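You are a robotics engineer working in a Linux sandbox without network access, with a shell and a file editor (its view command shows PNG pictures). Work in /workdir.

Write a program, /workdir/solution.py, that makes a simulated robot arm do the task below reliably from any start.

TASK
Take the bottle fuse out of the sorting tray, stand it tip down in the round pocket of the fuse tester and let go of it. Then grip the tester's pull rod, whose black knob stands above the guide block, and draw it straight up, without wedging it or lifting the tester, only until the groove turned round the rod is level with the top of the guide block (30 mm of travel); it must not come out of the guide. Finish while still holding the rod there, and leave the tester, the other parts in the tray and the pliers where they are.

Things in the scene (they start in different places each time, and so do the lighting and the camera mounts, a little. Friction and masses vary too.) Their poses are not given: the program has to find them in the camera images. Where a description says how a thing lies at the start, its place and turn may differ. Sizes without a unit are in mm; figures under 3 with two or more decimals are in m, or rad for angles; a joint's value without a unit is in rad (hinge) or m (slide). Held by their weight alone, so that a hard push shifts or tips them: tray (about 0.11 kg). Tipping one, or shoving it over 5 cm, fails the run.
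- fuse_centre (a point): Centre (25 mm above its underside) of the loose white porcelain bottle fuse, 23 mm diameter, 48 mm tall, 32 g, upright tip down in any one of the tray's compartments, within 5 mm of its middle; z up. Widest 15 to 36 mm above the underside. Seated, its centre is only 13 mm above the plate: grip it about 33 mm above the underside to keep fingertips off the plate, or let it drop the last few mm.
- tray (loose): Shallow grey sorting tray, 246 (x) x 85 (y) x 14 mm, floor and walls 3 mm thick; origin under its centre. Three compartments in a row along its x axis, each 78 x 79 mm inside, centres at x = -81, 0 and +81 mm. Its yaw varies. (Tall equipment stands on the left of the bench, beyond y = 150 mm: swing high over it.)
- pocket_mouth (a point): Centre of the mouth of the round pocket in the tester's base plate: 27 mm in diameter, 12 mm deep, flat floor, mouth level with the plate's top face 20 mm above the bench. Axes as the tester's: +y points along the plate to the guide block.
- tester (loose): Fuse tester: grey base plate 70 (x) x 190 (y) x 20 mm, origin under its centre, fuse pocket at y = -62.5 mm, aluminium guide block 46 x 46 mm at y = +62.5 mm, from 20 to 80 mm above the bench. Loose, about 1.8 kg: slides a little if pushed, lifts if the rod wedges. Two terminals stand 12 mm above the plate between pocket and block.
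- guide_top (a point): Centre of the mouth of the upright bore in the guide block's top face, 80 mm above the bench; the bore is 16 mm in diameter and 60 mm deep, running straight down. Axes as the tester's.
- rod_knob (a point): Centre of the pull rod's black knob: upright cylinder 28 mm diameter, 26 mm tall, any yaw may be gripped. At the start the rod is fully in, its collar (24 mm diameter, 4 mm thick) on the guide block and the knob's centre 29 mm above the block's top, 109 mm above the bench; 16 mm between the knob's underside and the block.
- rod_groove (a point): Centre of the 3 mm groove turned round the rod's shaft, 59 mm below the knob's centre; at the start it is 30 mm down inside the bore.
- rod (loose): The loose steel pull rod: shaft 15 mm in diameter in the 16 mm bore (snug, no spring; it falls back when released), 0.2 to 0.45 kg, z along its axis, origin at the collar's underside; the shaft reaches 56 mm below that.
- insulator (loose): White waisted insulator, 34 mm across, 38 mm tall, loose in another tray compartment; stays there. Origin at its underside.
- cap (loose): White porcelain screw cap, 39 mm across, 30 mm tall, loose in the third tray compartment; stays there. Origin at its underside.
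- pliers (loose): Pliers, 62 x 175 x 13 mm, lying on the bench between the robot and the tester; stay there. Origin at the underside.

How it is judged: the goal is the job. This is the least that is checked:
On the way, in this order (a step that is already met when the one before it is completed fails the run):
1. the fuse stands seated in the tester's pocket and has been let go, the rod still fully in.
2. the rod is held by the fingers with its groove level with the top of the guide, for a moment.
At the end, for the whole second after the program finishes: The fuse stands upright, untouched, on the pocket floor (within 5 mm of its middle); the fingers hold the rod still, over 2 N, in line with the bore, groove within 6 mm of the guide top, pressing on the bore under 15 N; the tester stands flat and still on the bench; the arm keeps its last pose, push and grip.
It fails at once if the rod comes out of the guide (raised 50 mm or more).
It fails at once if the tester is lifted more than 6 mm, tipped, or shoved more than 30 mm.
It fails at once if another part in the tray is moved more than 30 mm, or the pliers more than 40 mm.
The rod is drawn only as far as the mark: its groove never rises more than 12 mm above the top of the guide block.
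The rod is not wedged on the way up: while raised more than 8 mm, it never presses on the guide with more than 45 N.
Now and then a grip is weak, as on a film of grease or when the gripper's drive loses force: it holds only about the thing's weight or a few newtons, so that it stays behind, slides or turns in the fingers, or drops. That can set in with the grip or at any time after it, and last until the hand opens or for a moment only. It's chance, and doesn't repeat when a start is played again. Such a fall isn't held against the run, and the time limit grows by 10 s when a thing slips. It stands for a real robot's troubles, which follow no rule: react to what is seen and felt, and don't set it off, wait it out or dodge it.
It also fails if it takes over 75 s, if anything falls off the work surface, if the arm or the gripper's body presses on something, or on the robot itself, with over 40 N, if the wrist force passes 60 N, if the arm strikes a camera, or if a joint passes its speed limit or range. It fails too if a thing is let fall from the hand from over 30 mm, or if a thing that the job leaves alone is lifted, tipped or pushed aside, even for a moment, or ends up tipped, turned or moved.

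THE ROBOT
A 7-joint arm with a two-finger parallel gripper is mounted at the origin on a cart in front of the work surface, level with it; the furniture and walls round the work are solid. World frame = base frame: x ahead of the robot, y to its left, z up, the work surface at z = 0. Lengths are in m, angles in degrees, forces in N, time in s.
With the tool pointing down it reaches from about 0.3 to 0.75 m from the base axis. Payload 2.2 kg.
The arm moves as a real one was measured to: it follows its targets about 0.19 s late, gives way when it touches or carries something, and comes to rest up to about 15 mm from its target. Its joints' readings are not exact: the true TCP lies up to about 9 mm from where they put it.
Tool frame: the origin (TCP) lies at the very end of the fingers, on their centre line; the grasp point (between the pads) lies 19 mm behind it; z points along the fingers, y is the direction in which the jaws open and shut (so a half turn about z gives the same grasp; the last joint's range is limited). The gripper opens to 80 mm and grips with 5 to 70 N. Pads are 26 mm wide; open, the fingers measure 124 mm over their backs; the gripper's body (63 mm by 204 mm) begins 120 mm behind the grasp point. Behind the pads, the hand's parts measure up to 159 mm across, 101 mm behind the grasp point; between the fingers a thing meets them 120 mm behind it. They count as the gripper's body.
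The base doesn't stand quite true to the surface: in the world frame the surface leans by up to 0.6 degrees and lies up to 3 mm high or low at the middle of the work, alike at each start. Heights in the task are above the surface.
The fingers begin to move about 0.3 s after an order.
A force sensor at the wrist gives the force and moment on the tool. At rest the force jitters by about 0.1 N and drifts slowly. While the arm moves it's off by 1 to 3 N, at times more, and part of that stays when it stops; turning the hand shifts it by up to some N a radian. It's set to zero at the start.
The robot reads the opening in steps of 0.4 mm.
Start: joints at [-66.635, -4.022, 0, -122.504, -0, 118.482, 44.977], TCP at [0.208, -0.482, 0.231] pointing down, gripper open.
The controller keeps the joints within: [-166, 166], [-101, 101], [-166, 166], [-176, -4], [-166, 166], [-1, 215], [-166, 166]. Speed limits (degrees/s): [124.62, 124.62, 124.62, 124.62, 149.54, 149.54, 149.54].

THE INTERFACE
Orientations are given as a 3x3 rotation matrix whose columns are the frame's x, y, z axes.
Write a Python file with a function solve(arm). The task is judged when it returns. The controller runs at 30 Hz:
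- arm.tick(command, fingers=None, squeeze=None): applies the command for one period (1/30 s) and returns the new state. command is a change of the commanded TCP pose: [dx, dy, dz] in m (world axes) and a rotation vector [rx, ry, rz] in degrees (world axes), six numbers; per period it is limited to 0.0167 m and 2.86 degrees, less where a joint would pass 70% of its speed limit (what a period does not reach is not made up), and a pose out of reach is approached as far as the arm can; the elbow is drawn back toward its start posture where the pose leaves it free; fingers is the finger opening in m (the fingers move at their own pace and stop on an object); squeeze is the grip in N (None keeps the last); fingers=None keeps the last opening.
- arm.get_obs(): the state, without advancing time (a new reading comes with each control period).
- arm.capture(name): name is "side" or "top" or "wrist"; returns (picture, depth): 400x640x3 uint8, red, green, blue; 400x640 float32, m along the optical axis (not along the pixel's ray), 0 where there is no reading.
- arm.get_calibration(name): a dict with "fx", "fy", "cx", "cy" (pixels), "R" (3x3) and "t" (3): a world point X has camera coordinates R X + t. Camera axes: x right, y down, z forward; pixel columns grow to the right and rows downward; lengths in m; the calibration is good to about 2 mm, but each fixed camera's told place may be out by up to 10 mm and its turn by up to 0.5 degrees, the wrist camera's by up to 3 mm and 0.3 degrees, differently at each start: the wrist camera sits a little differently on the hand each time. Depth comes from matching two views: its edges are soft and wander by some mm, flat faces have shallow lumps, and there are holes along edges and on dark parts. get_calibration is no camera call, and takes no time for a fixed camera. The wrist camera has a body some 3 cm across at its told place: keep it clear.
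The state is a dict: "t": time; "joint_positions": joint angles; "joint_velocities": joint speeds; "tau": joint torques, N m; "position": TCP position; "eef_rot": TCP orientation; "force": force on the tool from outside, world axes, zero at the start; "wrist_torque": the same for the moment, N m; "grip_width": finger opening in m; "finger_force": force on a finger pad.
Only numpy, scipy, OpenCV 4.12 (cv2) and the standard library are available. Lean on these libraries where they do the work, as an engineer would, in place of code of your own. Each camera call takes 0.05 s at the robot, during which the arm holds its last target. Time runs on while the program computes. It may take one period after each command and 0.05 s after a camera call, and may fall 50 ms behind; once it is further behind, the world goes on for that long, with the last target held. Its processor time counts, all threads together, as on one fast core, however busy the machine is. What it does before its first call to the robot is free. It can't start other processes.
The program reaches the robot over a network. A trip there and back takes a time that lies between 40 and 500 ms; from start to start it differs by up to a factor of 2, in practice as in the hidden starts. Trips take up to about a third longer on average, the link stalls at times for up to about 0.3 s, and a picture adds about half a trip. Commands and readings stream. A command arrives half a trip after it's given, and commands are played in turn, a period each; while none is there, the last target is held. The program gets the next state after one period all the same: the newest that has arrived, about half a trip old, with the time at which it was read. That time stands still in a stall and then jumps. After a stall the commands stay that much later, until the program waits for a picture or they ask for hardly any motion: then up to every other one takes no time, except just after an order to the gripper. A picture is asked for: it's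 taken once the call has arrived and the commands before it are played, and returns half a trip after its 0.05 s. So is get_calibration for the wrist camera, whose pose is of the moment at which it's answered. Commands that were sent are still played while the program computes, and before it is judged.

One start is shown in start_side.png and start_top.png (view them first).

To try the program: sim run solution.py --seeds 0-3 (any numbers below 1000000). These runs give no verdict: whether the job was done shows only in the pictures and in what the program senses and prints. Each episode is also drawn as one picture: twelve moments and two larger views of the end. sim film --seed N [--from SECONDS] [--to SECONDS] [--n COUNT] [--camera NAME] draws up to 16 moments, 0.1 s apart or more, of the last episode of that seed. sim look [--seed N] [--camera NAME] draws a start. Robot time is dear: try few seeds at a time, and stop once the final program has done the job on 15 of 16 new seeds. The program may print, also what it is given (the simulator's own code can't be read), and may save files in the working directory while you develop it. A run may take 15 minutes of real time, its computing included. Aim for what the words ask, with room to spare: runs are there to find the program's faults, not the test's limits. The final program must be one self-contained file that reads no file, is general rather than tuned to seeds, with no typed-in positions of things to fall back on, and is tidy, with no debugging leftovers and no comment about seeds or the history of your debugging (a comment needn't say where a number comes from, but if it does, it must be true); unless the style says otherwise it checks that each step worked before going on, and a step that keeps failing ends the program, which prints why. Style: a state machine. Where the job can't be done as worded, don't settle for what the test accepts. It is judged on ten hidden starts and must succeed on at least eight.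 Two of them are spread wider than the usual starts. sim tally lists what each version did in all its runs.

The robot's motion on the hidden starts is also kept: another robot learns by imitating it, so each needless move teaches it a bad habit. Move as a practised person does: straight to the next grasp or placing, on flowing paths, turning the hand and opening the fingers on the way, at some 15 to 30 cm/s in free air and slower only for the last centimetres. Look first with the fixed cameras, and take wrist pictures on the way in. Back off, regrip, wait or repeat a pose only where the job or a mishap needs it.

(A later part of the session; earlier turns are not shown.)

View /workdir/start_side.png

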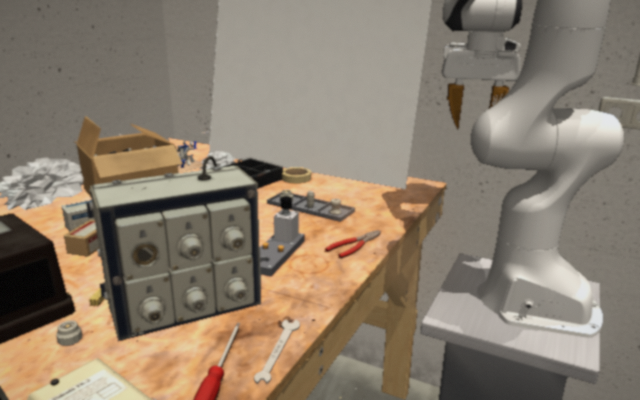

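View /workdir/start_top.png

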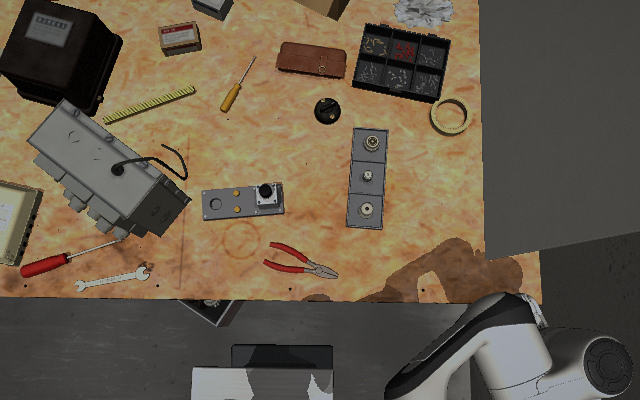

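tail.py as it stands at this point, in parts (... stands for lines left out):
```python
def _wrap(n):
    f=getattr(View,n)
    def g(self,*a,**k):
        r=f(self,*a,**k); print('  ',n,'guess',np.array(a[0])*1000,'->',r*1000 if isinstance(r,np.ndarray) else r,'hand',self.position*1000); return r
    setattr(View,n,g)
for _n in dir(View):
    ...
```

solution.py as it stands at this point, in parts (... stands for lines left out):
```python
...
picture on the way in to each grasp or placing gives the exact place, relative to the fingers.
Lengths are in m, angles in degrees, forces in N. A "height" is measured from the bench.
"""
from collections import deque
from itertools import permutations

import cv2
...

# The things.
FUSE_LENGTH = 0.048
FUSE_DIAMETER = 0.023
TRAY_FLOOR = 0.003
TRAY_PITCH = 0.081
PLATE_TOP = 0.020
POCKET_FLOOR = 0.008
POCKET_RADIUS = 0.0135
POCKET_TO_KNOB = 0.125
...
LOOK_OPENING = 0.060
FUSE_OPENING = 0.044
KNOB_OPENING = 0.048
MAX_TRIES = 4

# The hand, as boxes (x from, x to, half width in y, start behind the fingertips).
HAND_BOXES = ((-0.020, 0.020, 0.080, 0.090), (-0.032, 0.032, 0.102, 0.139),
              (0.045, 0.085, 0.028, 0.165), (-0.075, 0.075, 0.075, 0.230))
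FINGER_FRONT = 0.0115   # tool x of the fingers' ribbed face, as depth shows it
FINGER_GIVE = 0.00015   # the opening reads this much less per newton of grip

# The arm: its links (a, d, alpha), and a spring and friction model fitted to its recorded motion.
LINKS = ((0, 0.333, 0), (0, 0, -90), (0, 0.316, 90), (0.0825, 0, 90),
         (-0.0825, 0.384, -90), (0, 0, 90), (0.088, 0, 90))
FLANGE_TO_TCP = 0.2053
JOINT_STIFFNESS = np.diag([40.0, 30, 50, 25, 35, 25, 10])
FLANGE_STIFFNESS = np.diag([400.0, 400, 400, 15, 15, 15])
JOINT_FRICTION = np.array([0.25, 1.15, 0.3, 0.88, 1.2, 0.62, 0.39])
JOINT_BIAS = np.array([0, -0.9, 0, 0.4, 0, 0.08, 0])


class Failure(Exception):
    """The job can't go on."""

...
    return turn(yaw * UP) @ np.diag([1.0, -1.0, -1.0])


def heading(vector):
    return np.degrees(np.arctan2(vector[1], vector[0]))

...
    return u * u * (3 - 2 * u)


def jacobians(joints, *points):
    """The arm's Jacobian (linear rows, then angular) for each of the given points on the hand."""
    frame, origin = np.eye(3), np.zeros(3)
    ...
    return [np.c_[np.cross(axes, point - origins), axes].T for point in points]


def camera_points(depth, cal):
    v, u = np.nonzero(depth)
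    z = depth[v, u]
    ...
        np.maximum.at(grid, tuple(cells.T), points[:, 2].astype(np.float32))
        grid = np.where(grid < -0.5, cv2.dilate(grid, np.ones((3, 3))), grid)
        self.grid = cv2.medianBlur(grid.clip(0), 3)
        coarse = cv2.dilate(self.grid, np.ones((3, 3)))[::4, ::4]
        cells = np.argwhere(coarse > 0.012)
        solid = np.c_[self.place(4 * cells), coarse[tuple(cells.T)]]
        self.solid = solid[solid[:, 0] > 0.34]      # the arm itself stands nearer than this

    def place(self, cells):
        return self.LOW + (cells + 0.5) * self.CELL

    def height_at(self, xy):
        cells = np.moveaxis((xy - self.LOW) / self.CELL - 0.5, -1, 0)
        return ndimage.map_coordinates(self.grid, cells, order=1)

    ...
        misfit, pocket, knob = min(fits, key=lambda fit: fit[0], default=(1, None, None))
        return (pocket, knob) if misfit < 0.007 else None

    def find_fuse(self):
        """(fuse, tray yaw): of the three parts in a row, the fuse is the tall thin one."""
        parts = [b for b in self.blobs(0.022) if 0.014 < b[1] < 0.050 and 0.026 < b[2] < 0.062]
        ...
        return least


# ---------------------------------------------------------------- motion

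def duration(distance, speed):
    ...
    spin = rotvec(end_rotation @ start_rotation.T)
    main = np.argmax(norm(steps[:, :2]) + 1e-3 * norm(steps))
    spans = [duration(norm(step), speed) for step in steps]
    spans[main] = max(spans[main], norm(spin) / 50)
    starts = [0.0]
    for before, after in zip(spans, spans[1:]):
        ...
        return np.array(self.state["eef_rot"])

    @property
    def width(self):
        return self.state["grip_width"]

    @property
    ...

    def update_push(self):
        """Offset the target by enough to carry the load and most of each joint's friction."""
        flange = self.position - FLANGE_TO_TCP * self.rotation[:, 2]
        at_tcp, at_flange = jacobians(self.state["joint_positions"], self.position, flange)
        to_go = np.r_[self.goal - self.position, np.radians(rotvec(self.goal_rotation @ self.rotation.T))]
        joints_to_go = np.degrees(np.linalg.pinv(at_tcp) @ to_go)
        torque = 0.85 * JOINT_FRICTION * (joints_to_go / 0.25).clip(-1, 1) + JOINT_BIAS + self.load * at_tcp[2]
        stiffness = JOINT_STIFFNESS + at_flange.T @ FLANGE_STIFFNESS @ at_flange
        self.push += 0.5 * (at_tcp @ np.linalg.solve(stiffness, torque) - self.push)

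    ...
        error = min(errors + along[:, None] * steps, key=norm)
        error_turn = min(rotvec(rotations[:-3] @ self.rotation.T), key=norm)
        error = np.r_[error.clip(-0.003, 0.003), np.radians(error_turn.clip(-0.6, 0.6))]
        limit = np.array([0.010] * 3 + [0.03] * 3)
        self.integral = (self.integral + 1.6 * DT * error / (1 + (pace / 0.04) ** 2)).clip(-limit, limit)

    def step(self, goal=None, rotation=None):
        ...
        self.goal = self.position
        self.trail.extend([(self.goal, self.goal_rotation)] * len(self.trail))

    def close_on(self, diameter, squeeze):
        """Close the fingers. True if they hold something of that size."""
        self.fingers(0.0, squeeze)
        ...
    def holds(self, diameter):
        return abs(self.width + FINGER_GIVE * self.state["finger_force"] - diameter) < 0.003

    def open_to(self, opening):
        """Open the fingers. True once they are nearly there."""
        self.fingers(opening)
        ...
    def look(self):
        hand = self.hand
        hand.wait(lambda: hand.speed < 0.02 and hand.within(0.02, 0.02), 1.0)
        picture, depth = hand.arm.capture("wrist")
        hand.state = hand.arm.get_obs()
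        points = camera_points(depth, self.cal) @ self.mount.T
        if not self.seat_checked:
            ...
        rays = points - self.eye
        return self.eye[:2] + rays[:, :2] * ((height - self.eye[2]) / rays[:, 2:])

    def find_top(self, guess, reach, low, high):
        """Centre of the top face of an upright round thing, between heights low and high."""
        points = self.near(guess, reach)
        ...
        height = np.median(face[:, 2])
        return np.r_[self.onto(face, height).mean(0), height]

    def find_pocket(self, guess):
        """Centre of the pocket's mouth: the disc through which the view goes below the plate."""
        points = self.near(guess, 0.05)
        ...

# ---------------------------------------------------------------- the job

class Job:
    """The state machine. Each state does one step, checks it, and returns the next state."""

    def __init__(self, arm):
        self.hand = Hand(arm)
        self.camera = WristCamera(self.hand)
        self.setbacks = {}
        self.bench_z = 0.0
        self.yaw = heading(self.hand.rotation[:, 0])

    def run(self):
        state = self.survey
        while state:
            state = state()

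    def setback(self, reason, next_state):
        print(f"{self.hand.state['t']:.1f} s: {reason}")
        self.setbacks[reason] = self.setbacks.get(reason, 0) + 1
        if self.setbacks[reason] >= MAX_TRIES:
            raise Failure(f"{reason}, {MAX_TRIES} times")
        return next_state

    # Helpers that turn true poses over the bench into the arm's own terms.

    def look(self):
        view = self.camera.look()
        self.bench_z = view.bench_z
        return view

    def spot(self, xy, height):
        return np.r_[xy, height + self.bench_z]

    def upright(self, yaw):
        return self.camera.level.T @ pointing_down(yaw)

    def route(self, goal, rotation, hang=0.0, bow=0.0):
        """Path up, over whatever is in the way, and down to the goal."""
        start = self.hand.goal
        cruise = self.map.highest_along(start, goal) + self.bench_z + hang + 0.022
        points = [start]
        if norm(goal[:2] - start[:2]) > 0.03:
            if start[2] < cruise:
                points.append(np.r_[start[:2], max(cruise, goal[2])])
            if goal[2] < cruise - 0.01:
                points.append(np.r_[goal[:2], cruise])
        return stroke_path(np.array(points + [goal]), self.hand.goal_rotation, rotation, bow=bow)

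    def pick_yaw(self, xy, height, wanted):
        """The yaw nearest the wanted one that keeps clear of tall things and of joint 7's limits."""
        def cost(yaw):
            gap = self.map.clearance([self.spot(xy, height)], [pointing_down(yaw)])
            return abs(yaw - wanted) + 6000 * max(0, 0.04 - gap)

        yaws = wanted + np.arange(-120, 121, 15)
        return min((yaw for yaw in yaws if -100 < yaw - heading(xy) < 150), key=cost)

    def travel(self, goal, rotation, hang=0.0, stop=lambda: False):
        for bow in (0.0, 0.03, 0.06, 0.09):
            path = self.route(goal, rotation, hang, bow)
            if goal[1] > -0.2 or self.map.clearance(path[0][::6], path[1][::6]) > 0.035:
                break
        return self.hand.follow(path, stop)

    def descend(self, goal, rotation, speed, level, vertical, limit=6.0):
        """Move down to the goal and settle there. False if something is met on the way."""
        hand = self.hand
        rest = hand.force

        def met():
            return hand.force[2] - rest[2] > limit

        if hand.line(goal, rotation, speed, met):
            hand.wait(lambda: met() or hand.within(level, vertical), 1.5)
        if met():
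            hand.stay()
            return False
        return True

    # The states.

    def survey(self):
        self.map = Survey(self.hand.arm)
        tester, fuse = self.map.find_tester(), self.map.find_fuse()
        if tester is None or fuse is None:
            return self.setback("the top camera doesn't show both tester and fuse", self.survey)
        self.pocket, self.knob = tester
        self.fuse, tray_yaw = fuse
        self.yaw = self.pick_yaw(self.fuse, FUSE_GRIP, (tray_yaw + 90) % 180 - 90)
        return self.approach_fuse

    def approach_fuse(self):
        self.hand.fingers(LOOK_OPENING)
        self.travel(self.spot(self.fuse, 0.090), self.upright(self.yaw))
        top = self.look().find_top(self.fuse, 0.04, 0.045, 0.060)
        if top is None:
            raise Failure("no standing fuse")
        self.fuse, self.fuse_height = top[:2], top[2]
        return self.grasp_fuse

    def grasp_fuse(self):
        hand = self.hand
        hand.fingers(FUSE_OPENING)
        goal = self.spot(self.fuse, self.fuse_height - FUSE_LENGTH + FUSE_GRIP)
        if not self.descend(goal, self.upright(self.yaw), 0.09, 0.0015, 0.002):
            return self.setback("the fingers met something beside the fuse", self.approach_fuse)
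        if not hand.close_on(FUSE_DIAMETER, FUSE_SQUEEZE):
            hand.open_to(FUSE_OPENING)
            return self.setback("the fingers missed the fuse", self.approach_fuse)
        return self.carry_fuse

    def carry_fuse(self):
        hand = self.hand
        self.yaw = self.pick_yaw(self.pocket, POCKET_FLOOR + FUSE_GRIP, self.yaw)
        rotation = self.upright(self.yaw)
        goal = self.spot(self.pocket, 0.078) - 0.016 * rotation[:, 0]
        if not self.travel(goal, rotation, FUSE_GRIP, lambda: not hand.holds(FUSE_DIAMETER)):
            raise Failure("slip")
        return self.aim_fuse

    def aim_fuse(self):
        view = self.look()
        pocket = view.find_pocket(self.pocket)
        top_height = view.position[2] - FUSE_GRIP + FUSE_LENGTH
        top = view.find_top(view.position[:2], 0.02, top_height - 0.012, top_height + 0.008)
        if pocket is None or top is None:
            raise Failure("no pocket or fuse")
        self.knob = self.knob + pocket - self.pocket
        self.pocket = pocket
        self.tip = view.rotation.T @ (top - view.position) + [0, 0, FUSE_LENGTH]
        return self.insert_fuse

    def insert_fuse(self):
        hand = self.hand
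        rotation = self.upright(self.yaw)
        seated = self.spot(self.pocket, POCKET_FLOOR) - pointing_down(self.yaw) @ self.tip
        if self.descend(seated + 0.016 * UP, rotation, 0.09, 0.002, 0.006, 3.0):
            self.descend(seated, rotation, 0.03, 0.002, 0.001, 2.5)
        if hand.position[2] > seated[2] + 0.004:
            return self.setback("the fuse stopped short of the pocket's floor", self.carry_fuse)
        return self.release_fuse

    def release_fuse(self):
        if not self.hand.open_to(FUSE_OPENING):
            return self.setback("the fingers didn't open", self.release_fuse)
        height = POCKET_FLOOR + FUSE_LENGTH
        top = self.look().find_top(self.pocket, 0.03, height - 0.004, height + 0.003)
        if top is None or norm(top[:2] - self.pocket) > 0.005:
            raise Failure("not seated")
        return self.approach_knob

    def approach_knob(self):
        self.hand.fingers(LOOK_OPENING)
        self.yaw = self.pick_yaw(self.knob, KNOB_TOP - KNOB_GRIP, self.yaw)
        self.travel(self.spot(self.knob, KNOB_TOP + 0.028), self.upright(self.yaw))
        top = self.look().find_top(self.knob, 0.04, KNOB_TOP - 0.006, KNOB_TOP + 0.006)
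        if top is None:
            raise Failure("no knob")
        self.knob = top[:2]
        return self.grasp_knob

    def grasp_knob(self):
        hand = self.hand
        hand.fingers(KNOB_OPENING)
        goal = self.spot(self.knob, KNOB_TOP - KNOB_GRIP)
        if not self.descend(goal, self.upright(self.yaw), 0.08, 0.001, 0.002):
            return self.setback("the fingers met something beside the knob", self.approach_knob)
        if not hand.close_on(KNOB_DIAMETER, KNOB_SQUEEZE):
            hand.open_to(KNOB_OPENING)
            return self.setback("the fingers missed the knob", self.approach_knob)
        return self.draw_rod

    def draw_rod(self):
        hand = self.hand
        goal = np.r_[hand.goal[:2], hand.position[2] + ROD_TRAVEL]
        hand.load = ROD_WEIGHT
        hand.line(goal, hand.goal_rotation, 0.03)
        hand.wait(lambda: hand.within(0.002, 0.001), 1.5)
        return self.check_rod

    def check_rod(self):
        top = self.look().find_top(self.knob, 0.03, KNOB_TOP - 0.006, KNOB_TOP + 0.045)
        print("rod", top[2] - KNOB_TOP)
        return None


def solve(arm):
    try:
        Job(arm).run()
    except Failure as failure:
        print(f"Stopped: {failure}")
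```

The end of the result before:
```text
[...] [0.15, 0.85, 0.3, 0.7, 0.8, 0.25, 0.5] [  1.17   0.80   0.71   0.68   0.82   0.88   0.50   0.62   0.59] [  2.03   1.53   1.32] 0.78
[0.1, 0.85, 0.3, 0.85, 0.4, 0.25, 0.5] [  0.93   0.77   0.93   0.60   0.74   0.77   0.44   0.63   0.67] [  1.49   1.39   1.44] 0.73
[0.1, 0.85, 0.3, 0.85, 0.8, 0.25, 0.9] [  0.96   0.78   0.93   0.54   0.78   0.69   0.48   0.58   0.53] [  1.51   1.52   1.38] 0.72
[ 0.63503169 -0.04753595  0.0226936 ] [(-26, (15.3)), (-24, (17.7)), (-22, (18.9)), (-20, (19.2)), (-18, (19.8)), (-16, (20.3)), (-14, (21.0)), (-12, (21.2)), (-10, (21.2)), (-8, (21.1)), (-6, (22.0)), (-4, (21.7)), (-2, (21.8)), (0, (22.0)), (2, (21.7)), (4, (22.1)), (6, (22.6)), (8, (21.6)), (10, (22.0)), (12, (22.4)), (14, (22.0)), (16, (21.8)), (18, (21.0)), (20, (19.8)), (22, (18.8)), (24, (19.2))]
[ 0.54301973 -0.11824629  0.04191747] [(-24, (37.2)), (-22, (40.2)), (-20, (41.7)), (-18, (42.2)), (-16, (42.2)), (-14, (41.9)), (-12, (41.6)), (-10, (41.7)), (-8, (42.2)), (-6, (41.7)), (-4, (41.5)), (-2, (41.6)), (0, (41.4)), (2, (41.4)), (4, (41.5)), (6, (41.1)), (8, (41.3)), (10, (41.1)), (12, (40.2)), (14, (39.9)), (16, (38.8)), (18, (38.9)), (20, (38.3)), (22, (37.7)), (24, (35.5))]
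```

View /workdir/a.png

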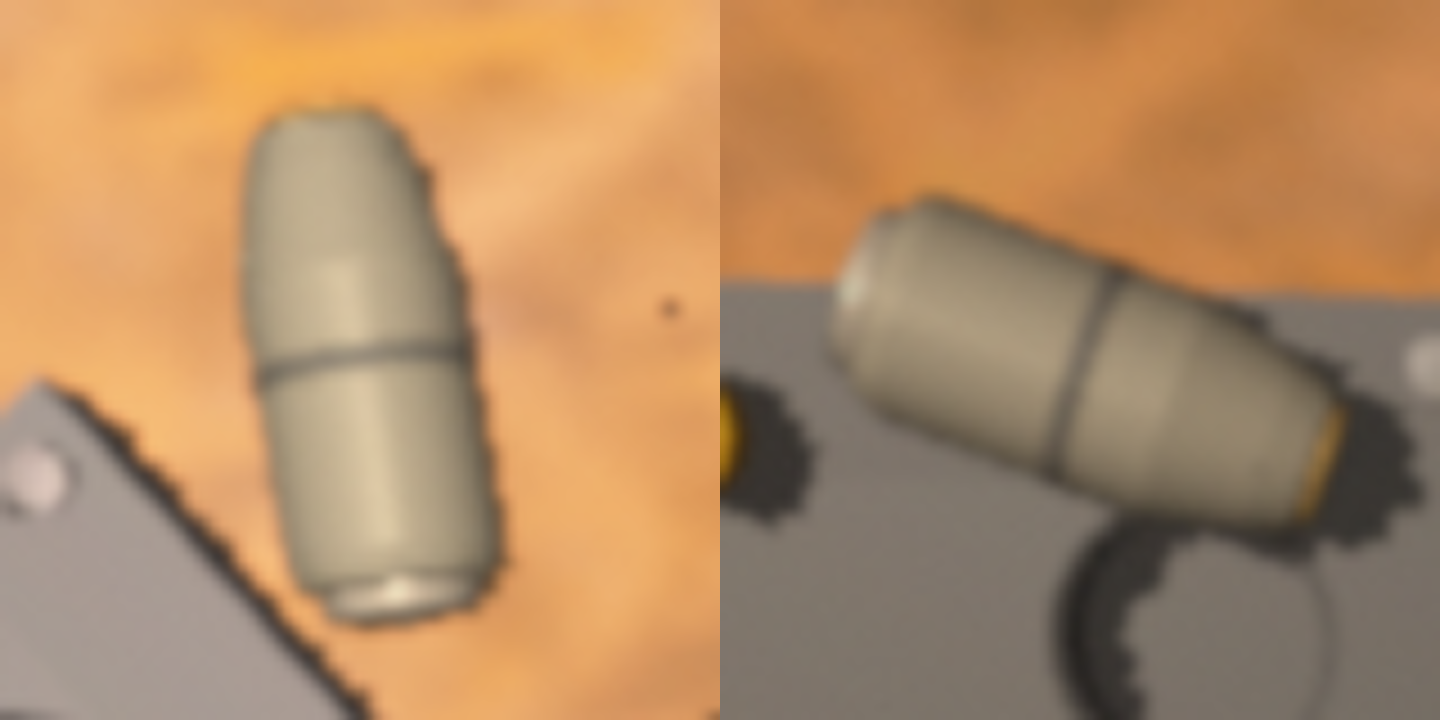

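```bash
cd /workdir; cp solution.py v1.py; python3 - <<'E'
s=open('solution.py').read()
def rep(a,b):
    global s
    assert s.count(a)==1,(s.count(a),a)
    s=s.replace(a,b)
def between(a,b,new):
    global s
    i=s.index(a);j=s.index(b,i);s=s[:i]+new+s[j:]

rep('''Lengths are in m,''','''A fuse that slips is found again and, if it lies on its side, stood up; a rod that slips is
gripped afresh.
Lengths are in m,''')
rep("from collections import deque\n","from collections import Counter, deque, namedtuple\n")
rep("TRAY_FLOOR = 0.003\n","""FUSE_OUTLINE = np.array([(-24, 0), (-24, 6.5), (-22, 7.8), (-9, 11), (18, 11), (20, 9),
                         (24, 8.3), (24, 0)]) / 1000    # (along the axis, radius), tip first
TRAY_FLOOR = 0.003
""")
rep("MAX_TRIES = 4\n","SLANT = 45              # tilt of the hand for picking up a lying fuse\nMAX_TRIES = 4\n")
rep("FINGER_FRONT =","PAD_HALF_WIDTH = 0.013\nFINGER_FRONT =")
rep("JOINT_STIFFNESS =","JOINT_RANGE = np.array([[-150, -90, -150, -168, -150, 15, -156], [150, 90, 150, -35, 150, 170, 156]])\nJOINT_STIFFNESS =")
rep("JOINT_FRICTION = np.array([0.25, 1.15, 0.3, 0.88, 1.2, 0.62, 0.39])","JOINT_FRICTION = np.array([0.1, 1.15, 0.1, 0.88, 1.2, 0.62, 0.39])")
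rep('''class Failure(''','''Pose = namedtuple("Pose", "centre axis")    # of the fuse; the axis runs from its tip to its cap


class Failure(''')
rep('''def heading(''','''def slanted(yaw, tilt):
    """Hand pointing down and, by tilt, toward its camera's side."""
    return pointing_down(yaw) @ turn([0, tilt, 0])


def angle_between(a, b):
    return np.degrees(np.arccos(np.clip(a @ b, -1, 1)))


def heading(''')
between("def jacobians(","def camera_points(",'''def kinematics(joints):
    """TCP position, TCP orientation, and the Jacobians of the TCP and of the flange."""
    frame, origin = np.eye(3), np.zeros(3)
    axes, origins = [], []
    twists = turn(np.outer([link[2] for link in LINKS], [1, 0, 0]))
    for (a, d, _), twist, swing in zip(LINKS, twists, turn(np.outer(joints, UP))):
        origin = origin + frame @ twist @ [a, 0, d]
        frame = frame @ twist @ swing
        axes.append(frame[:, 2])
        origins.append(origin)
    flange = origin + FLANGE * frame[:, 2]
    tcp = flange + FLANGE_TO_TCP * frame[:, 2]
    at_tcp, at_flange = (np.c_[np.cross(axes, point - origins), axes].T for point in (tcp, flange))
    return tcp, frame @ turn(-45 * UP), at_tcp, at_flange


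def pose_error(goal, goal_rotation, position, rotation):
    return np.r_[goal - position, np.radians(rotvec(goal_rotation @ rotation.T))]


def reachable(joints, path):
    """Whether the arm can follow the path well within its joints' ranges and speeds."""
    stride = 4
    for goal in zip(path[0][::stride], path[1][::stride]):
        position, rotation, jacobian, _ = kinematics(joints)
        inverse = np.linalg.pinv(jacobian)
        elbow = (np.eye(7) - inverse @ jacobian) @ (-0.02 * stride * joints * [0, 0, 1, 0, 1, 0, 0])
        change = np.degrees(inverse @ pose_error(*goal, position, rotation)) + elbow
        joints = joints + change
        if np.abs(change).max() > 84 * stride * DT or np.any(joints != joints.clip(*JOINT_RANGE)):
            return False
    return True


def fuse_distance(points, pose):
    """Distance of each point from the fuse's surface."""
    offsets = points - pose.centre
    along = offsets @ pose.axis
    flat = np.c_[along, norm(offsets - along[:, None] * pose.axis)][:, None] - FUSE_OUTLINE[:-1]
    edges = np.diff(FUSE_OUTLINE, axis=0)
    share = ((flat * edges).sum(-1) / (edges * edges).sum(-1)).clip(0, 1)
    return norm(flat - share[..., None] * edges).min(1)


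def fit_fuse(points, starts):
    """(pose, share of the points that lie on it) of the best fit from the given starting poses."""
    points = points[::len(points) // 400 + 1]
    fits = []
    for start in starts:
        sideways = np.linalg.svd(start.axis[None])[2][1:]

        def moved(x):
            axis = start.axis + x[3:] @ sideways / 20
            return Pose(start.centre + x[:3] / 1000, axis / norm(axis))

        fit = optimize.least_squares(lambda x: 1000 * fuse_distance(points, moved(x)), np.zeros(5),
                                     loss="cauchy", ftol=1e-3, max_nfev=25)
        fits.append((fit.cost, moved(fit.x), np.mean(fit.fun < 1.5)))
    return min(fits, key=lambda fit: fit[0])[1:]


''')
rep("FLANGE_TO_TCP = 0.2053","FLANGE, FLANGE_TO_TCP = 0.107, 0.2053")
between("        coarse = cv2.dilate","    def place(",'''        self.origin = self.LOW
        coarse = cv2.dilate(self.grid, np.ones((3, 3)))[::4, ::4]
        cells = np.argwhere(coarse > 0.012)
        solid = np.c_[self.place(4 * cells), coarse[tuple(cells.T)]]
        self.solid = solid[(solid[:, 0] > 0.34) | (solid[:, 2] < 0.14)]    # without the arm itself

''')
rep("        return self.LOW + (cells + 0.5) * self.CELL\n",'''        return self.origin + (cells + 0.5) * self.CELL

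    def shift(self, offset):
        self.origin = self.origin + offset
        self.solid[:, :2] += offset

    def take_out(self, xy):
        """Erase the fuse from its place in the tray."""
        column, row = np.round((xy - self.origin) / self.CELL - 0.5).astype(int)[::-1]
        cv2.circle(self.grid, (int(column), int(row)), 8, TRAY_FLOOR, -1)
        self.solid = self.solid[norm(self.solid[:, :2] - xy) > 0.028]

    def newcomers(self, points):
        """The points that stand clear above what the map shows there."""
        inside = np.all((points[:, :2] > self.LOW + 0.02) & (points[:, :2] < self.HIGH), axis=1)
        points = points[inside & (points[:, 2] > 0.010) & (points[:, 2] < 0.075)]
        around = points[:, :2] + 0.004 * np.array([(1, 1), (1, -1), (-1, 1), (-1, -1)])[:, None]
        return points[points[:, 2] > self.height_at(around).max(0) + 0.009]
''')
rep("np.moveaxis((xy - self.LOW)","np.moveaxis((xy - self.origin)")
between("    def find_fuse(self)","# ---------------------------------------------------------------- motion",'''    def find_fuse(self, pocket, knob):
        """(fuse, tray yaw): of the three parts in a row, the fuse is the tall thin one."""
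        parts = [(xy, diameter, height) for xy, diameter, height in self.blobs(0.022)
                 if 0.014 < diameter < 0.050 and 0.026 < height < 0.062
                 and distance_to_line(xy[None], pocket, knob)[0] > 0.04]

        def misfit(row):
            a, b, c = (part[0] for part in row)
            heights = np.sort([part[2] for part in row])
            return (abs(norm(a - c) - 2 * TRAY_PITCH) + norm(a + c - 2 * b)
                    + np.abs(heights - PART_HEIGHTS).sum())

        row = min(permutations(parts, 3), key=misfit, default=None)
        if row is None or misfit(row) > 0.06:
            return None
        fuse = max(row, key=lambda part: part[2] - part[1])
        return fuse[0], (heading(row[2][0] - row[0][0]) + 90) % 180 - 90

    def highest_along(self, a, b, reach=0.06):
        """Height of the tallest thing within reach of the line from a to b."""
        return self.solid[distance_to_line(self.solid[:, :2], a[:2], b[:2]) < reach, 2].max(initial=0)

    def clearance(self, positions, rotations, above=0.14):
        """Least distance, over the poses, from the hand's body to things taller than above."""
        tall = self.solid[self.solid[:, 2] > above]
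        tall = tall[distance_to_line(tall[:, :2], positions[0][:2], positions[-1][:2]) < 0.35]
        tall = np.vstack([tall, tall * [1, 1, 0.6]])
        least = 1.0
        for position, rotation in zip(positions, rotations):
            x, y, z = ((tall - position) @ rotation).T
            for back, front, half, behind in HAND_BOXES:
                gaps = np.c_[np.maximum(back - x, x - front), np.abs(y) - half, z + behind]
                least = norm(gaps.clip(0)).min(initial=least)
        return least

    def free_spots(self, xy):
        """Places on the bare bench, well within reach, nearest to xy first."""
        bare = ndimage.distance_transform_edt(self.grid < 0.007) * self.CELL
        spots = self.place(10 * np.argwhere(bare[::10, ::10] > 0.045))
        spots = spots[(spots[:, 0] > 0.40) & (norm(spots) < 0.64)]
        return spots[np.argsort(norm(spots - xy))]


''')
rep("TRAY_PITCH = 0.081\n","TRAY_PITCH = 0.081\nPART_HEIGHTS = (0.033, 0.041, 0.051)    # cap, insulator and fuse, standing in the tray\n")
rep("def ease(",'''def distance_to_line(points, a, b):
    step = b - a
    along = ((points - a) @ step / max(step @ step, 1e-12)).clip(0, 1)
    return norm(points - a - along[:, None] * step)


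def ease(''')
rep("norm(spin) / 50)","norm(spin) / 45)")
between("        flange = self.position - FLANGE_TO","        stiffness =",'''        _, _, at_tcp, at_flange = kinematics(self.joints)
        coasting = 0.1 * at_tcp @ np.radians(self.state["joint_velocities"])
        to_go = pose_error(self.goal, self.goal_rotation, self.position, self.rotation) - coasting
        direction = (np.degrees(np.linalg.pinv(at_tcp) @ to_go) / 0.25).clip(-1, 1)
        torque = 0.85 * JOINT_FRICTION * direction + JOINT_BIAS + self.load * at_tcp[2]
''')
rep("np.array([0.010] * 3 + [0.03] * 3)","np.array([0.015] * 3 + [0.05] * 3)")
rep("self.integral + 1.6 * DT","self.integral + 0.9 * DT")
rep('''    @property
    def width(''','''    @property
    def joints(self):
        return np.array(self.state["joint_positions"])

    @property
    def yaw(self):
        """The reference's yaw, counted so that joint 7's range has no jump in it."""
        lowest = heading(self.goal) - 135
        return lowest + (heading(self.goal_rotation[:, 0]) - lowest) % 360

    @property
    def width(''')
between("    def close_on(","    def open_to(",'''    def close_on(self, size, squeeze):
        """Close the fingers. True if they have a firm hold of something of that size."""
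        self.fingers(0.0, squeeze)

        def closed():
            widths = [state["grip_width"] for state in self.recent]
            return np.ptp(widths) < 0.0005 and self.width < size + 0.004

        self.wait(closed, 1.8)
        return self.holds(size, squeeze)

    def holds(self, size, squeeze):
        grip = np.median([state["finger_force"] for state in self.recent])
        return grip > squeeze / 2 and abs(self.width + FINGER_GIVE * grip - size) < 0.0035

    def empty(self):
        return self.width < 0.010

''')
rep("        picture, depth = hand.arm.capture(\"wrist\")\n","        _, depth = hand.arm.capture(\"wrist\")\n")
between("    def find_top(","    def find_pocket(",'''    def find_top(self, guess, diameter, low, high):
        """Centre of the top face of an upright round thing, between heights low and high."""
        points = self.near(guess, 0.04)
        points = points[(points[:, 2] > low - 0.004) & (points[:, 2] < high + 0.004)]
        if len(points) < 60:
            return None
        face = points[np.abs(points[:, 2] - np.percentile(points[:, 2], 80)) < 0.0025]
        face = face[norm(face[:, :2] - np.median(face[:, :2], axis=0)) < 0.8 * diameter]
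        if len(face) < 40:
            return None
        height = np.median(face[:, 2])
        outline = cv2.moments(cv2.convexHull(1000 * self.onto(face, height).astype(np.float32)))
        seen = 2 * np.sqrt(outline["m00"] / np.pi) / 1000
        if not (low < height < high and abs(seen / diameter - 1) < 0.25):
            return None
        return np.r_[np.array([outline["m10"], outline["m01"]]) / outline["m00"] / 1000, height]

    def find_held_fuse(self):
        """Pose, in the tool frame, of the fuse between the fingers."""
        points = (self.points - self.position) @ self.rotation
        x, y, z = points.T
        points = points[(np.abs(y) < 0.008) & (np.abs(x) < 0.045) & (z > -0.05) & (z < 0.03)]
        if len(points) < 100:
            return None
        crest = np.median(points, axis=0) * [1, 0, 1]
        axes = turn(np.outer([0, -40, 40, -80, 80], [0, 1, 0])) @ -UP
        pose, share = fit_fuse(points, [Pose(crest + (0.011 + 0.009 * axis[2] ** 2) * UP, axis) for axis in axes])
        return pose if share > 0.55 else None

    def find_stray_fuse(self, survey):
        """Pose of a fuse, standing or lying, that wasn't there when the survey was made."""
        points = survey.newcomers(self.points)
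        for _ in range(3):
            if len(points) < 100:
                break
            sample = points[::len(points) // 300 + 1, :2]
            densest = sample[(norm(sample[:, None] - sample) < 0.02).sum(1).argmax()]
            inside = norm(points[:, :2] - densest) < 0.036
            blob, points = points[inside], points[~inside]
            if len(blob) < 100:
                break
            middle, top = blob[:, :2].mean(0), np.percentile(blob[:, 2], 90)
            along = np.r_[np.linalg.svd(blob[:, :2] - middle, full_matrices=False)[2][0], 0]
            starts = [Pose(np.r_[middle, top - FUSE_DIAMETER / 2], side * along) for side in (1, -1)]
            if top > FUSE_LENGTH - 0.003:
                starts.append(Pose(np.r_[middle, top - FUSE_LENGTH / 2], UP))
            pose, share = fit_fuse(blob, starts)
            if share > 0.65 and np.ptp(blob @ pose.axis) > 0.025:
                return pose
        return None

    def crowding(self, pose, position, rotation, size):
        """Number of points, other than the fuse's, in the way of a grasp of that size."""
        ends = pose.centre[:2] + np.outer([-0.014, 0.014], pose.axis[:2])
        points = self.near(pose.centre[:2], 0.08)
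        points = points[(distance_to_line(points[:, :2], *ends) > 0.016)
                        & (points[:, 2] > pose.centre[2] - 0.006)]
        x, y, z = ((points - position) @ rotation).T
        return np.sum((np.abs(x) < 0.025) & (z < 0.006) & (np.abs(y) > size / 2 - 0.002)
                      & (np.abs(y) < size / 2 + 0.022 - 0.25 * z))

''')
rep("FUSE_DIAMETER = 0.023\n","FUSE_DIAMETER = 0.023\nFUSE_CAP_DIAMETER = 0.019\n")
between("class Job:","def solve(",'''class Job:
    """The state machine. Each state does one step, checks it, and returns the next state.

    survey > approach_fuse > grasp_fuse > carry_fuse > aim_fuse > insert_fuse > release_fuse
           > approach_knob > grasp_knob > draw_rod > check_rod
    After a mishap: search_fuse, pick_lying_fuse and set_fuse_down lead back to approach_fuse,
    and let_rod_down leads back to approach_knob.
    """

    def __init__(self, arm):
        self.hand = Hand(arm)
        self.camera = WristCamera(self.hand)
        self.setbacks = Counter()
        self.bench_z = 0.0          # the bench in the arm's own terms, as last seen
        self.map = self.view = None
        self.fuse = self.pocket = self.knob = None      # their places (x, y)
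        self.fuse_top = None        # height of the standing fuse's cap
        self.lying = None           # pose of the fuse where it lies
        self.held = None            # pose of the fuse in the tool frame
        self.in_first_place = True  # the fuse has yet to be seen by the wrist camera
        self.yaw = 0.0
        self.rod_start = self.rest_force = None

    def run(self):
        state = self.survey
        while state:
            state = state()

    def setback(self, reason, next_state):
        print(f"{self.hand.state['t']:.1f} s: {reason}")
        self.setbacks[reason] += 1
        if self.setbacks[reason] >= MAX_TRIES:
            raise Failure(f"{reason}, {MAX_TRIES} times")
        return next_state

    # Helpers. Poses over the bench are turned into the arm's own terms by spot() and true().

    def look(self):
        self.view = self.camera.look()
        self.bench_z = self.view.bench_z
        return self.view

    def spot(self, xy, height):
        return np.r_[xy, height + self.bench_z]

    def true(self, rotation):
        return self.camera.level.T @ rotation

    def upright(self):
        return self.true(pointing_down(self.yaw))

    def pick_yaw(self, xy, height, wanted):
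        """The yaw nearest the wanted one that keeps clear of tall things and of joint 7's limits."""
        def cost(yaw):
            gap = self.map.clearance([np.r_[xy, height]], [pointing_down(yaw)])
            return abs(yaw - wanted) + 6000 * max(0, 0.03 - gap)

        if cost(wanted) == 0 and -100 < wanted - heading(xy) < 180:
            return wanted
        return min((yaw for yaw in wanted + np.arange(-120, 121, 15) if -100 < yaw - heading(xy) < 180), key=cost)

    def route(self, goal, rotation, hang=0.0, bow=0.0):
        """Path up, over whatever is in the way, and down to the goal."""
        start = self.hand.goal
        cruise = self.map.highest_along(start, goal) + self.bench_z + hang + 0.022
        points = [start]
        if norm(goal[:2] - start[:2]) > 0.03:
            if start[2] < cruise:
                points.append(np.r_[start[:2], max(cruise, goal[2])])
            if goal[2] < cruise - 0.01:
                points.append(np.r_[goal[:2], cruise])
        return stroke_path(np.array(points + [goal]), self.hand.goal_rotation, rotation, bow=bow)

    def travel(self, goal, rotation, hang=0.0, stop=lambda: False):
        """Follow the straightest route that keeps the hand's body clear of tall things."""
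        wanted = min(0.03, self.map.clearance([self.hand.goal, goal], [self.hand.goal_rotation, rotation]) - 0.005)
        options = []
        for bow in (0.0, 0.03, -0.03, 0.06, -0.06):
            path = self.route(goal, rotation, hang, bow)
            options.append((self.map.clearance(path[0][::8], path[1][::8]), path))
            if options[-1][0] > wanted:
                break
        return self.hand.follow(max(options, key=lambda option: option[0])[1], stop)

    def can_travel(self, goal, rotation, hang):
        """Whether an unusual pose, and the route to it, are within reach and clear of things."""
        if self.map.clearance([goal - 0.05 * UP], [rotation], above=0.06) < 0.02:
            return False
        path = self.route(goal, rotation, hang)
        return (reachable(self.hand.joints, path)
                and self.map.clearance(path[0][::8], path[1][::8], above=0.06) > 0.01)

    def descend(self, goal, rotation, speed, level, vertical, limit=6.0):
        """Move down to within the tolerances of the goal. False if something is met on the way."""
        hand = self.hand
        rest = hand.force

        def met():
            return hand.force[2] - rest[2] > limit

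        if hand.line(goal, rotation, speed, lambda: met() or hand.empty()):
            hand.wait(lambda: met() or hand.empty() or hand.within(level, vertical), 1.5)
        if met() or hand.empty():
            hand.stay()
            return False
        return True

    def rise(self, distance):
        self.hand.line(self.hand.goal + distance * UP, self.hand.goal_rotation, 0.15)

    def fuse_lost(self):
        self.fuse = self.hand.position[:2]
        self.hand.open_to(FUSE_OPENING)
        return self.setback("the fuse slipped out of the fingers", self.search_fuse)

    def is_seated(self, top):
        return norm(top[:2] - self.pocket) < 0.006 and abs(top[2] - POCKET_FLOOR - FUSE_LENGTH) < 0.0025

    # The states: the fuse.

    def survey(self):
        self.map = Survey(self.hand.arm)
        tester = self.map.find_tester()
        fuse = tester and self.map.find_fuse(*tester)
        if not fuse:
            return self.setback("the top camera doesn't show both tester and fuse", self.survey)
        self.pocket, self.knob = tester
        self.fuse, self.yaw = fuse
        return self.approach_fuse

    def approach_fuse(self):
        self.hand.fingers(LOOK_OPENING)
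        self.yaw = self.pick_yaw(self.fuse, FUSE_GRIP, self.yaw)
        self.travel(self.spot(self.fuse, 0.090), self.upright())
        view = self.look()
        top = view.find_top(self.fuse, FUSE_CAP_DIAMETER, FUSE_LENGTH - 0.003, FUSE_LENGTH + PLATE_TOP + 0.003)
        if self.in_first_place:
            if top is None:
                return self.setback("the wrist camera doesn't show the fuse in the tray", self.approach_fuse)
            offset = top[:2] - self.fuse    # the top camera's error, as the hand sees it
            self.map.shift(offset)
            self.map.take_out(top[:2])
            self.pocket, self.knob = self.pocket + offset, self.knob + offset
            self.in_first_place = False
        if top is not None:
            self.fuse, self.fuse_top = top[:2], top[2]
            return self.approach_knob if self.is_seated(top) else self.grasp_fuse
        pose = view.find_stray_fuse(self.map)
        if pose is None:
            return self.setback("the fuse is not where it was expected", self.search_fuse)
        self.fuse = pose.centre[:2]
        if angle_between(pose.axis, UP) < 30:
            self.fuse_top = pose.centre[2] + FUSE_LENGTH / 2
            return self.grasp_fuse
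        self.lying = pose
        return self.pick_lying_fuse

    def grasp_fuse(self):
        hand = self.hand
        hand.fingers(FUSE_OPENING)
        goal = self.spot(self.fuse, self.fuse_top - FUSE_LENGTH + FUSE_GRIP)
        if not self.descend(goal, self.upright(), 0.09, 0.003, 0.003):
            return self.setback("the fingers met something beside the fuse", self.approach_fuse)
        if not hand.close_on(FUSE_DIAMETER, FUSE_SQUEEZE):
            hand.open_to(FUSE_OPENING)
            return self.setback("the fingers got no firm hold of the fuse", self.approach_fuse)
        return self.carry_fuse

    def carry_fuse(self):
        """Stop a little short of the pocket, so that the camera sees it past the fuse."""
        self.yaw = self.pick_yaw(self.pocket, POCKET_FLOOR + FUSE_GRIP, self.yaw)
        goal = self.spot(self.pocket, 0.078) - 0.015 * self.upright()[:, 0]
        if not self.travel(goal, self.upright(), FUSE_GRIP, self.hand.empty):
            self.hand.line(self.hand.goal, self.hand.goal_rotation, 0.1)
            return self.fuse_lost()
        return self.aim_fuse

    def aim_fuse(self):
        view = self.look()
        self.held = view.find_held_fuse()
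        if self.hand.empty():
            return self.fuse_lost()
        if self.held is None:
            return self.setback("the wrist camera doesn't show the fuse in the fingers", self.aim_fuse)
        if angle_between(self.held.axis, -UP) > 20:
            return self.setback("the fuse has turned in the fingers", self.set_fuse_down)
        pocket = view.find_pocket(self.pocket)
        if pocket is None:
            self.hand.line(self.hand.goal - 0.012 * self.upright()[:, 0], self.upright(), 0.1)
            return self.setback("the wrist camera doesn't show the pocket", self.aim_fuse)
        self.knob = self.knob + pocket - self.pocket
        self.pocket = pocket
        return self.insert_fuse

    def insert_fuse(self):
        hand = self.hand
        axis = self.held.axis if angle_between(self.held.axis, -UP) > 7 else -UP
        rotation = pointing_down(self.yaw) @ align(axis, -UP)
        seated = self.spot(self.pocket, POCKET_FLOOR + FUSE_LENGTH / 2) - rotation @ self.held.centre
        if self.descend(seated + 0.016 * UP, self.true(rotation), 0.09, 0.004, 0.012, 3.5):
            self.descend(seated, self.true(rotation), 0.03, 0.002, 0.002, 3.0)
        if hand.empty():
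            return self.fuse_lost()
        if hand.position[2] > seated[2] + 0.004:
            return self.setback("the fuse stopped short of the pocket's floor", self.carry_fuse)
        return self.release_fuse

    def release_fuse(self):
        if not self.hand.open_to(FUSE_OPENING):
            return self.setback("the fingers didn't open", self.release_fuse)
        top = self.look().find_top(self.pocket, FUSE_CAP_DIAMETER, FUSE_LENGTH, FUSE_LENGTH + PLATE_TOP)
        if top is None or not self.is_seated(top):
            self.fuse = self.pocket
            return self.setback("the fuse isn't seated", self.approach_fuse)
        return self.approach_knob

    # The states: the rod.

    def approach_knob(self):
        self.hand.fingers(LOOK_OPENING)
        self.yaw = self.pick_yaw(self.knob, KNOB_TOP - KNOB_GRIP, self.yaw)
        self.travel(self.spot(self.knob, KNOB_TOP + 0.028), self.upright())
        top = self.look().find_top(self.knob, KNOB_DIAMETER, KNOB_TOP - 0.005, KNOB_TOP + 0.005)
        if top is None:
            return self.setback("the wrist camera doesn't show the knob", self.approach_knob)
        self.knob = top[:2]
        return self.grasp_knob

    def grasp_knob(self):
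        hand = self.hand
        hand.fingers(KNOB_OPENING)
        if not self.descend(self.spot(self.knob, KNOB_TOP - KNOB_GRIP), self.upright(), 0.08, 0.002, 0.003):
            return self.setback("the fingers met something beside the knob", self.approach_knob)
        self.rest_force = hand.force
        if not hand.close_on(KNOB_DIAMETER, KNOB_SQUEEZE):
            hand.open_to(KNOB_OPENING)
            return self.setback("the fingers got no firm hold of the knob", self.approach_knob)
        self.rod_start = hand.position[2]
        hand.load = ROD_WEIGHT
        return self.draw_rod

    def draw_rod(self):
        hand = self.hand

        def trouble():
            pull = self.rest_force - hand.force
            if hand.position[2] > self.rod_start + 0.003:
                hand.load += 0.15 * (np.clip(pull[2], 1.5, 5.0) - hand.load)
            return norm(pull) > 12 or not hand.holds(KNOB_DIAMETER, KNOB_SQUEEZE)

        goal = np.r_[self.knob, self.rod_start + ROD_TRAVEL]
        if hand.line(goal, hand.goal_rotation, 0.03, trouble):
            hand.wait(lambda: trouble() or (hand.within(0.002, 0.002) and hand.speed < 0.005), 3.0)
        if trouble():
            return self.setback("the rod binds or the grip on it gave way", self.let_rod_down)
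        return self.check_rod

    def check_rod(self):
        hand = self.hand
        top = self.look().find_top(self.knob, KNOB_DIAMETER, KNOB_TOP - 0.005, KNOB_TOP + 0.045)
        if top is None:
            return self.setback("the wrist camera doesn't show the raised knob", self.check_rod)
        raised = top[2] - KNOB_TOP
        if hand.position[2] - self.rod_start - raised > 0.0025 or not hand.holds(KNOB_DIAMETER, KNOB_SQUEEZE):
            return self.setback("the rod slid in the fingers", self.let_rod_down)
        if norm((hand.force - self.rest_force)[:2]) > 5:
            return self.setback("the rod presses sideways on its guide", self.let_rod_down)
        if abs(raised - ROD_TRAVEL) > 0.003:
            return self.setback("the groove isn't level with the guide", self.draw_rod)
        print(f"Done: the fuse is seated and the rod is held {1000 * raised:.1f} mm up.")
        return None

    # The states after a mishap.

    def let_rod_down(self):
        """Lower the rod by as much as it is still raised, and let go of it."""
        hand = self.hand
        hand.stay()
        if hand.width > KNOB_DIAMETER - 0.008:
            top = self.look().find_top(self.knob, KNOB_DIAMETER, KNOB_TOP - 0.005, KNOB_TOP + 0.045)
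            raised = hand.position[2] - self.rod_start if top is None else top[2] - KNOB_TOP
            if raised > 0.003:
                self.descend(hand.position - raised * UP, hand.goal_rotation, 0.05, 0.005, 0.003, 8.0)
        hand.load = 0.0
        hand.open_to(KNOB_OPENING)
        return self.approach_knob

    def search_fuse(self):
        """Look down on where the fuse was last known, then behind and beyond that place."""
        self.hand.fingers(LOOK_OPENING)
        self.yaw = self.hand.yaw
        pose = self.look().find_stray_fuse(self.map)
        for ahead in (-0.05, -0.20, 0.08):
            if pose is None:
                xy = self.fuse + ahead * pointing_down(self.yaw)[:2, 0]
                xy = xy * np.clip(norm(xy), 0.36, 0.68) / norm(xy)
                xy[1] = np.clip(xy[1], -0.36, 0.02)
                self.travel(self.spot(xy, 0.19), self.upright())
                pose = self.look().find_stray_fuse(self.map)
        if pose is None:
            return self.setback("the fuse is nowhere to be seen", self.search_fuse)
        self.fuse = pose.centre[:2]
        return self.approach_fuse

    def lying_grasp(self, pose, yaw, tilt):
        """TCP pose (by height) that has a corner of the pads just above what the fuse lies on."""
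        height = pose.centre[2] - 0.0085 + PAD_HALF_WIDTH * np.sin(np.radians(tilt))
        return np.r_[pose.centre[:2] - 0.004 * pose.axis[:2] * (tilt > 0), height], slanted(yaw, tilt)

    def pick_lying_fuse(self):
        """Grip at a slant from the cap's end if there is room; else from above, to lay it elsewhere."""
        hand, pose = self.hand, self.lying
        tip_yaw = heading(-pose.axis)
        grasps = [(tip_yaw, SLANT, FUSE_DIAMETER), (tip_yaw, 0, FUSE_DIAMETER), (tip_yaw + 180, 0, FUSE_DIAMETER),
                  (tip_yaw + 90, 0, FUSE_LENGTH), (tip_yaw - 90, 0, FUSE_LENGTH)]

        def cost(grasp):
            yaw, tilt, size = grasp
            turning = abs((yaw - self.yaw + 180) % 360 - 180)
            return (self.view.crowding(pose, *self.lying_grasp(pose, yaw, tilt), size)
                    + 40 * (tilt == 0) + 40 * (size == FUSE_LENGTH) + turning / 18)

        for yaw, tilt, size in sorted(grasps, key=cost):
            goal, rotation = self.lying_grasp(pose, yaw, tilt)
            start = self.spot(goal[:2], goal[2]) + 0.055 * UP - 0.02 * rotation[:, 2]
            if self.can_travel(start, self.true(rotation), 0.0):
                break
        else:
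            raise Failure("the fuse lies where the hand can't pick it up")
        self.travel(start, self.true(rotation))
        seen = self.look().find_stray_fuse(self.map)
        if seen is not None and norm(seen.centre - pose.centre) < 0.02:
            pose = Pose(seen.centre, pose.axis)
        goal, rotation = self.lying_grasp(pose, yaw, tilt)
        hand.fingers(size + 0.016)
        target = self.spot(goal[:2], goal[2])
        self.descend(target + 0.025 * UP, self.true(rotation), 0.08, 0.003, 0.010)
        self.descend(target, self.true(rotation), 0.04, 0.002, 0.0015, 3.5)
        if hand.position[2] > target[2] + 0.005 or not hand.close_on(size, FUSE_SQUEEZE):
            hand.open_to(size + 0.016)
            self.rise(0.05)
            self.yaw = hand.yaw
            return self.setback("the fingers got no hold of the lying fuse", self.approach_fuse)
        offset = self.spot(pose.centre[:2], pose.centre[2]) - hand.position
        self.held = Pose(rotation.T @ offset, rotation.T @ pose.axis)
        self.rise(0.05)
        return self.set_fuse_down

    def set_fuse_down(self):
        """Stand the fuse on the bare bench if the grip allows; else lay it ready for a slanted grip."""
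        hand, held = self.hand, self.held
        stand = angle_between(held.axis, -UP) < SLANT + 12
        towards = UP if stand else held.axis * [1, -1, 0] / norm(held.axis[:2])
        tilt = pointing_down(0) @ align(held.axis, pointing_down(0).T @ towards)
        if stand:
            yaws = hand.yaw + np.array([0, 30, -30, 60, -60, 90, -90, 135, -135])
        else:
            yaws = np.array([90, 60, 120, 30, 0, -30, -60]) - heading(-towards)
        rest = FUSE_LENGTH / 2 if stand else FUSE_DIAMETER / 2
        spots = self.map.free_spots(hand.position[:2] if stand else np.array([0.5, -0.1]))[:24:3]
        for yaw, xy in product(yaws, spots):
            rotation = turn(yaw * UP) @ tilt
            goal = self.spot(xy, rest) - rotation @ held.centre
            if self.can_travel(goal + 0.05 * UP, self.true(rotation), 0.03):
                break
        else:
            raise Failure("there is no place within reach to set the fuse down")
        if self.travel(goal + 0.05 * UP, self.true(rotation), 0.03, hand.empty):
            self.look()
            goal = self.spot(xy, rest) - rotation @ held.centre
            self.descend(goal + 0.010 * UP, self.true(rotation), 0.07, 0.005, 0.002)
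            self.descend(goal - 0.004 * UP, self.true(rotation), 0.012, 0.005, 0.001, 1.5)
        if hand.empty():
            return self.fuse_lost()
        hand.open_to(min(hand.width + 0.03, 0.08))
        self.rise(0.06)
        self.fuse, self.yaw = xy, hand.yaw
        return self.setback("the fuse was set down to be gripped anew", self.approach_fuse)


''')
rep("import permutations","import permutations, product")
open('solution.py','w').write(s)
t=open('tail.py').read()
t=t.replace("r=f(self,*a,**k); print('  ',n,'guess',np.array(a[0])*1000,'->',r*1000 if isinstance(r,np.ndarray) else r,'hand',self.position*1000); return r",
"r=f(self,*a,**k); print('  ',n,a[0]*1000 if a and isinstance(a[0],np.ndarray) else '','->',r*1000 if isinstance(r,np.ndarray) else r and (r[0]*1000,r[1]),'hand',self.position*1000); return r")
open('tail.py','w').write(t)
E
cat > off.py <<'E'
from vw import *
import time,ident
np.set_printoptions(precision=2,suppress=True,linewidth=200)
class A:
    def __init__(s,d):s.d=d
    def get_calibration(s,n):return s.d['cal'][n]
    def capture(s,n):return None,s.d['pics'][0]['dep']
def view(n,i):
    p,T,d=get(n,i);return S.View(T,p['seat'],p['position'],p['rotation'],p['bench_z'],p['obs']['grip_width']),d,p
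_f=S.fit_fuse
def ff(P,st):
    if V: print('      ',len(P),[(np.round(r[0].axis,2).tolist(),round(r[1],2),round(float(np.log1p((1000*S.fuse_distance(P,r[0]))**2).mean()),3)) for r in (_f(P,[s]) for s in st)])
    return _f(P,st)
S.fit_fuse=ff;V=1
def survey(n):
    v,d,p=view(n,1);m=S.Survey(A(d));te=m.find_tester();f,y=m.find_fuse(*te);top=v.find_top(f,.019,.045,.071);m.shift(top[:2]-f);m.take_out(top[:2]);return m,top
if __name__=='__main__':
    q=np.array([10,20,5,-110,8,130,30.]);T=ident.fk(np.radians(q),ident.TOOL)[0];k=S.kinematics(q);print(np.abs(k[0]-T[:3,3]).max(),np.abs(k[1]-T[:3,:3]).max())
    for n in('r31136','r73620'):
        v,d,p=view(n,2);t=time.time();h=v.find_held_fuse();print('held',h.centre*1000,h.axis,time.time()-t)
        top=v.find_top(v.position[:2],.019,.09,.12);print(' top',(top-v.position)@v.rotation*1000)
        for i in(4,5):
            v,d,p=view(n,i);print(v.find_top(v.position[:2],.028,.117,.167)*1000)
    for n in('r81380','r28332','r18952','r83184'):
        m,top=survey(n);print(n,top*1000,len(m.free_spots(top[:2])))
        for i in(1,2,3):
            v,d,p=view(n,i);t=time.time();r=v.find_stray_fuse(m);print('  ',i,r and (r[0]*1000,r[1]),round(time.time()-t,2))
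E
OMP_NUM_THREADS=1 python3 off.py | sed 's/np.float64//g'
```

```text
7.216449660063518e-16 0.00036236626956615003
       1743 [([-0.01, 0.0, -1.0], (0.96), 0.316), ([0.96, -0.23, -0.16], (0.78), 1.044), ([-0.01, 0.01, -1.0], (0.96), 0.316), ([0.17, -0.96, 0.23], (0.76), 1.059), ([-0.13, 0.55, -0.82], (0.74), 0.845)]
held [ 0.21 -0.3  -4.88] [-0.01  0.   -1.  ] 0.2585878372192383
 top [  1.21   0.17 -28.76]
[ 470.28 -112.09  121.91]
[ 470.13 -112.3   154.7 ]
       1700 [([-0.0, 0.03, -1.0], (0.99), 0.283), ([0.75, -0.35, -0.56], (0.79), 0.975), ([-0.0, 0.03, -1.0], (0.99), 0.283), ([0.08, -0.99, 0.15], (0.79), 0.944), ([-0.03, 0.13, -0.99], (0.96), 0.368)]
held [-0.68 -0.13 -5.09] [-0.    0.03 -1.  ] 0.2615666389465332
 top [  0.68   0.   -28.88]
[602.01 -75.05 121.9 ]
[600.9  -74.91 153.44]
r81380 [ 538.94 -270.75   50.2 ] 40
       1209 [([0.32, -0.92, -0.24], (0.65), 1.377), ([-0.22, 0.92, 0.33], (0.75), 1.2), ([0.04, 0.01, 1.0], (0.89), 0.663)]
   1 (array([ 537.91, -271.26,   26.43]), array([0.04, 0.01, 1.  ])) 0.1
       1266 [([-0.03, -0.99, -0.12], (0.95), 0.392), ([0.03, 1.0, 0.03], (0.98), 0.297)]
   2 (array([ 541.63, -115.96,   30.53]), array([0.03, 1.  , 0.03])) 0.04
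       1277 [([-0.04, -0.99, -0.11], (0.94), 0.395), ([0.04, 1.0, 0.03], (0.98), 0.29)]
   3 (array([ 542.01, -116.43,   30.5 ]), array([0.04, 1.  , 0.03])) 0.04
r28332 [ 543.77 -230.09   50.33] 32
       1230 [([0.35, -0.89, -0.31], (0.62), 1.393), ([-0.29, 0.96, 0.03], (0.62), 1.418), ([-0.02, 0.0, 1.0], (0.91), 0.548)]
   1 (array([ 542.96, -229.67,   26.51]), array([-0.02,  0.  ,  1.  ])) 0.08
       1195 [([-1.0, 0.0, 0.01], (0.97), 0.291), ([0.99, 0.01, -0.1], (0.94), 0.373)]
   2 (array([636.14, -45.  ,  10.85]), array([-1.  ,  0.  ,  0.01])) 0.06
       1207 [([-1.0, 0.02, 0.02], (0.98), 0.278), ([0.99, -0.01, -0.11], (0.95), 0.344)]
   3 (array([636.64, -45.23,  10.83]), array([-1.  ,  0.02,  0.02])) 0.06
r18952 [ 602.79 -297.67   50.17] 66
       1246 [([0.44, 0.89, 0.12], (0.69), 1.32), ([-0.33, -0.94, -0.0], (0.66), 1.499), ([-0.02, -0.03, 1.0], (0.87), 0.762)]
   1 (array([ 602.33, -297.37,   26.48]), array([-0.02, -0.03,  1.  ])) 0.09
       949 [([-0.92, -0.38, -0.01], (0.97), 0.311), ([0.93, 0.37, 0.02], (0.92), 0.443)]
   2 (array([ 716.05, -108.07,   11.05]), array([-0.92, -0.38, -0.01])) 0.05
       1020 [([-0.93, -0.36, -0.01], (0.96), 0.31), ([0.93, 0.36, 0.01], (0.92), 0.413)]
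   3 (array([ 715.88, -109.01,   11.03]), array([-0.93, -0.36, -0.01])) 0.05
r83184 [ 568.34 -400.22   50.51] 56
       1265 [([0.6, 0.78, -0.17], (0.61), 1.507), ([-0.84, -0.54, -0.03], (0.62), 1.495), ([-0.04, 0.02, 1.0], (0.9), 0.64)]
   1 (array([ 568.4 , -399.63,   26.83]), array([-0.04,  0.02,  1.  ])) 0.08
       924 [([-0.42, 0.91, 0.02], (0.94), 0.449), ([0.43, -0.89, -0.12], (0.91), 0.51)]
   2 (array([506.92, -63.16,  10.89]), array([-0.42,  0.91,  0.02])) 0.04
       934 [([-0.41, 0.91, 0.03], (0.94), 0.44), ([0.43, -0.9, -0.12], (0.92), 0.489)]
   3 (array([507.58, -63.66,  10.83]), array([-0.41,  0.91,  0.03])) 0.04
```

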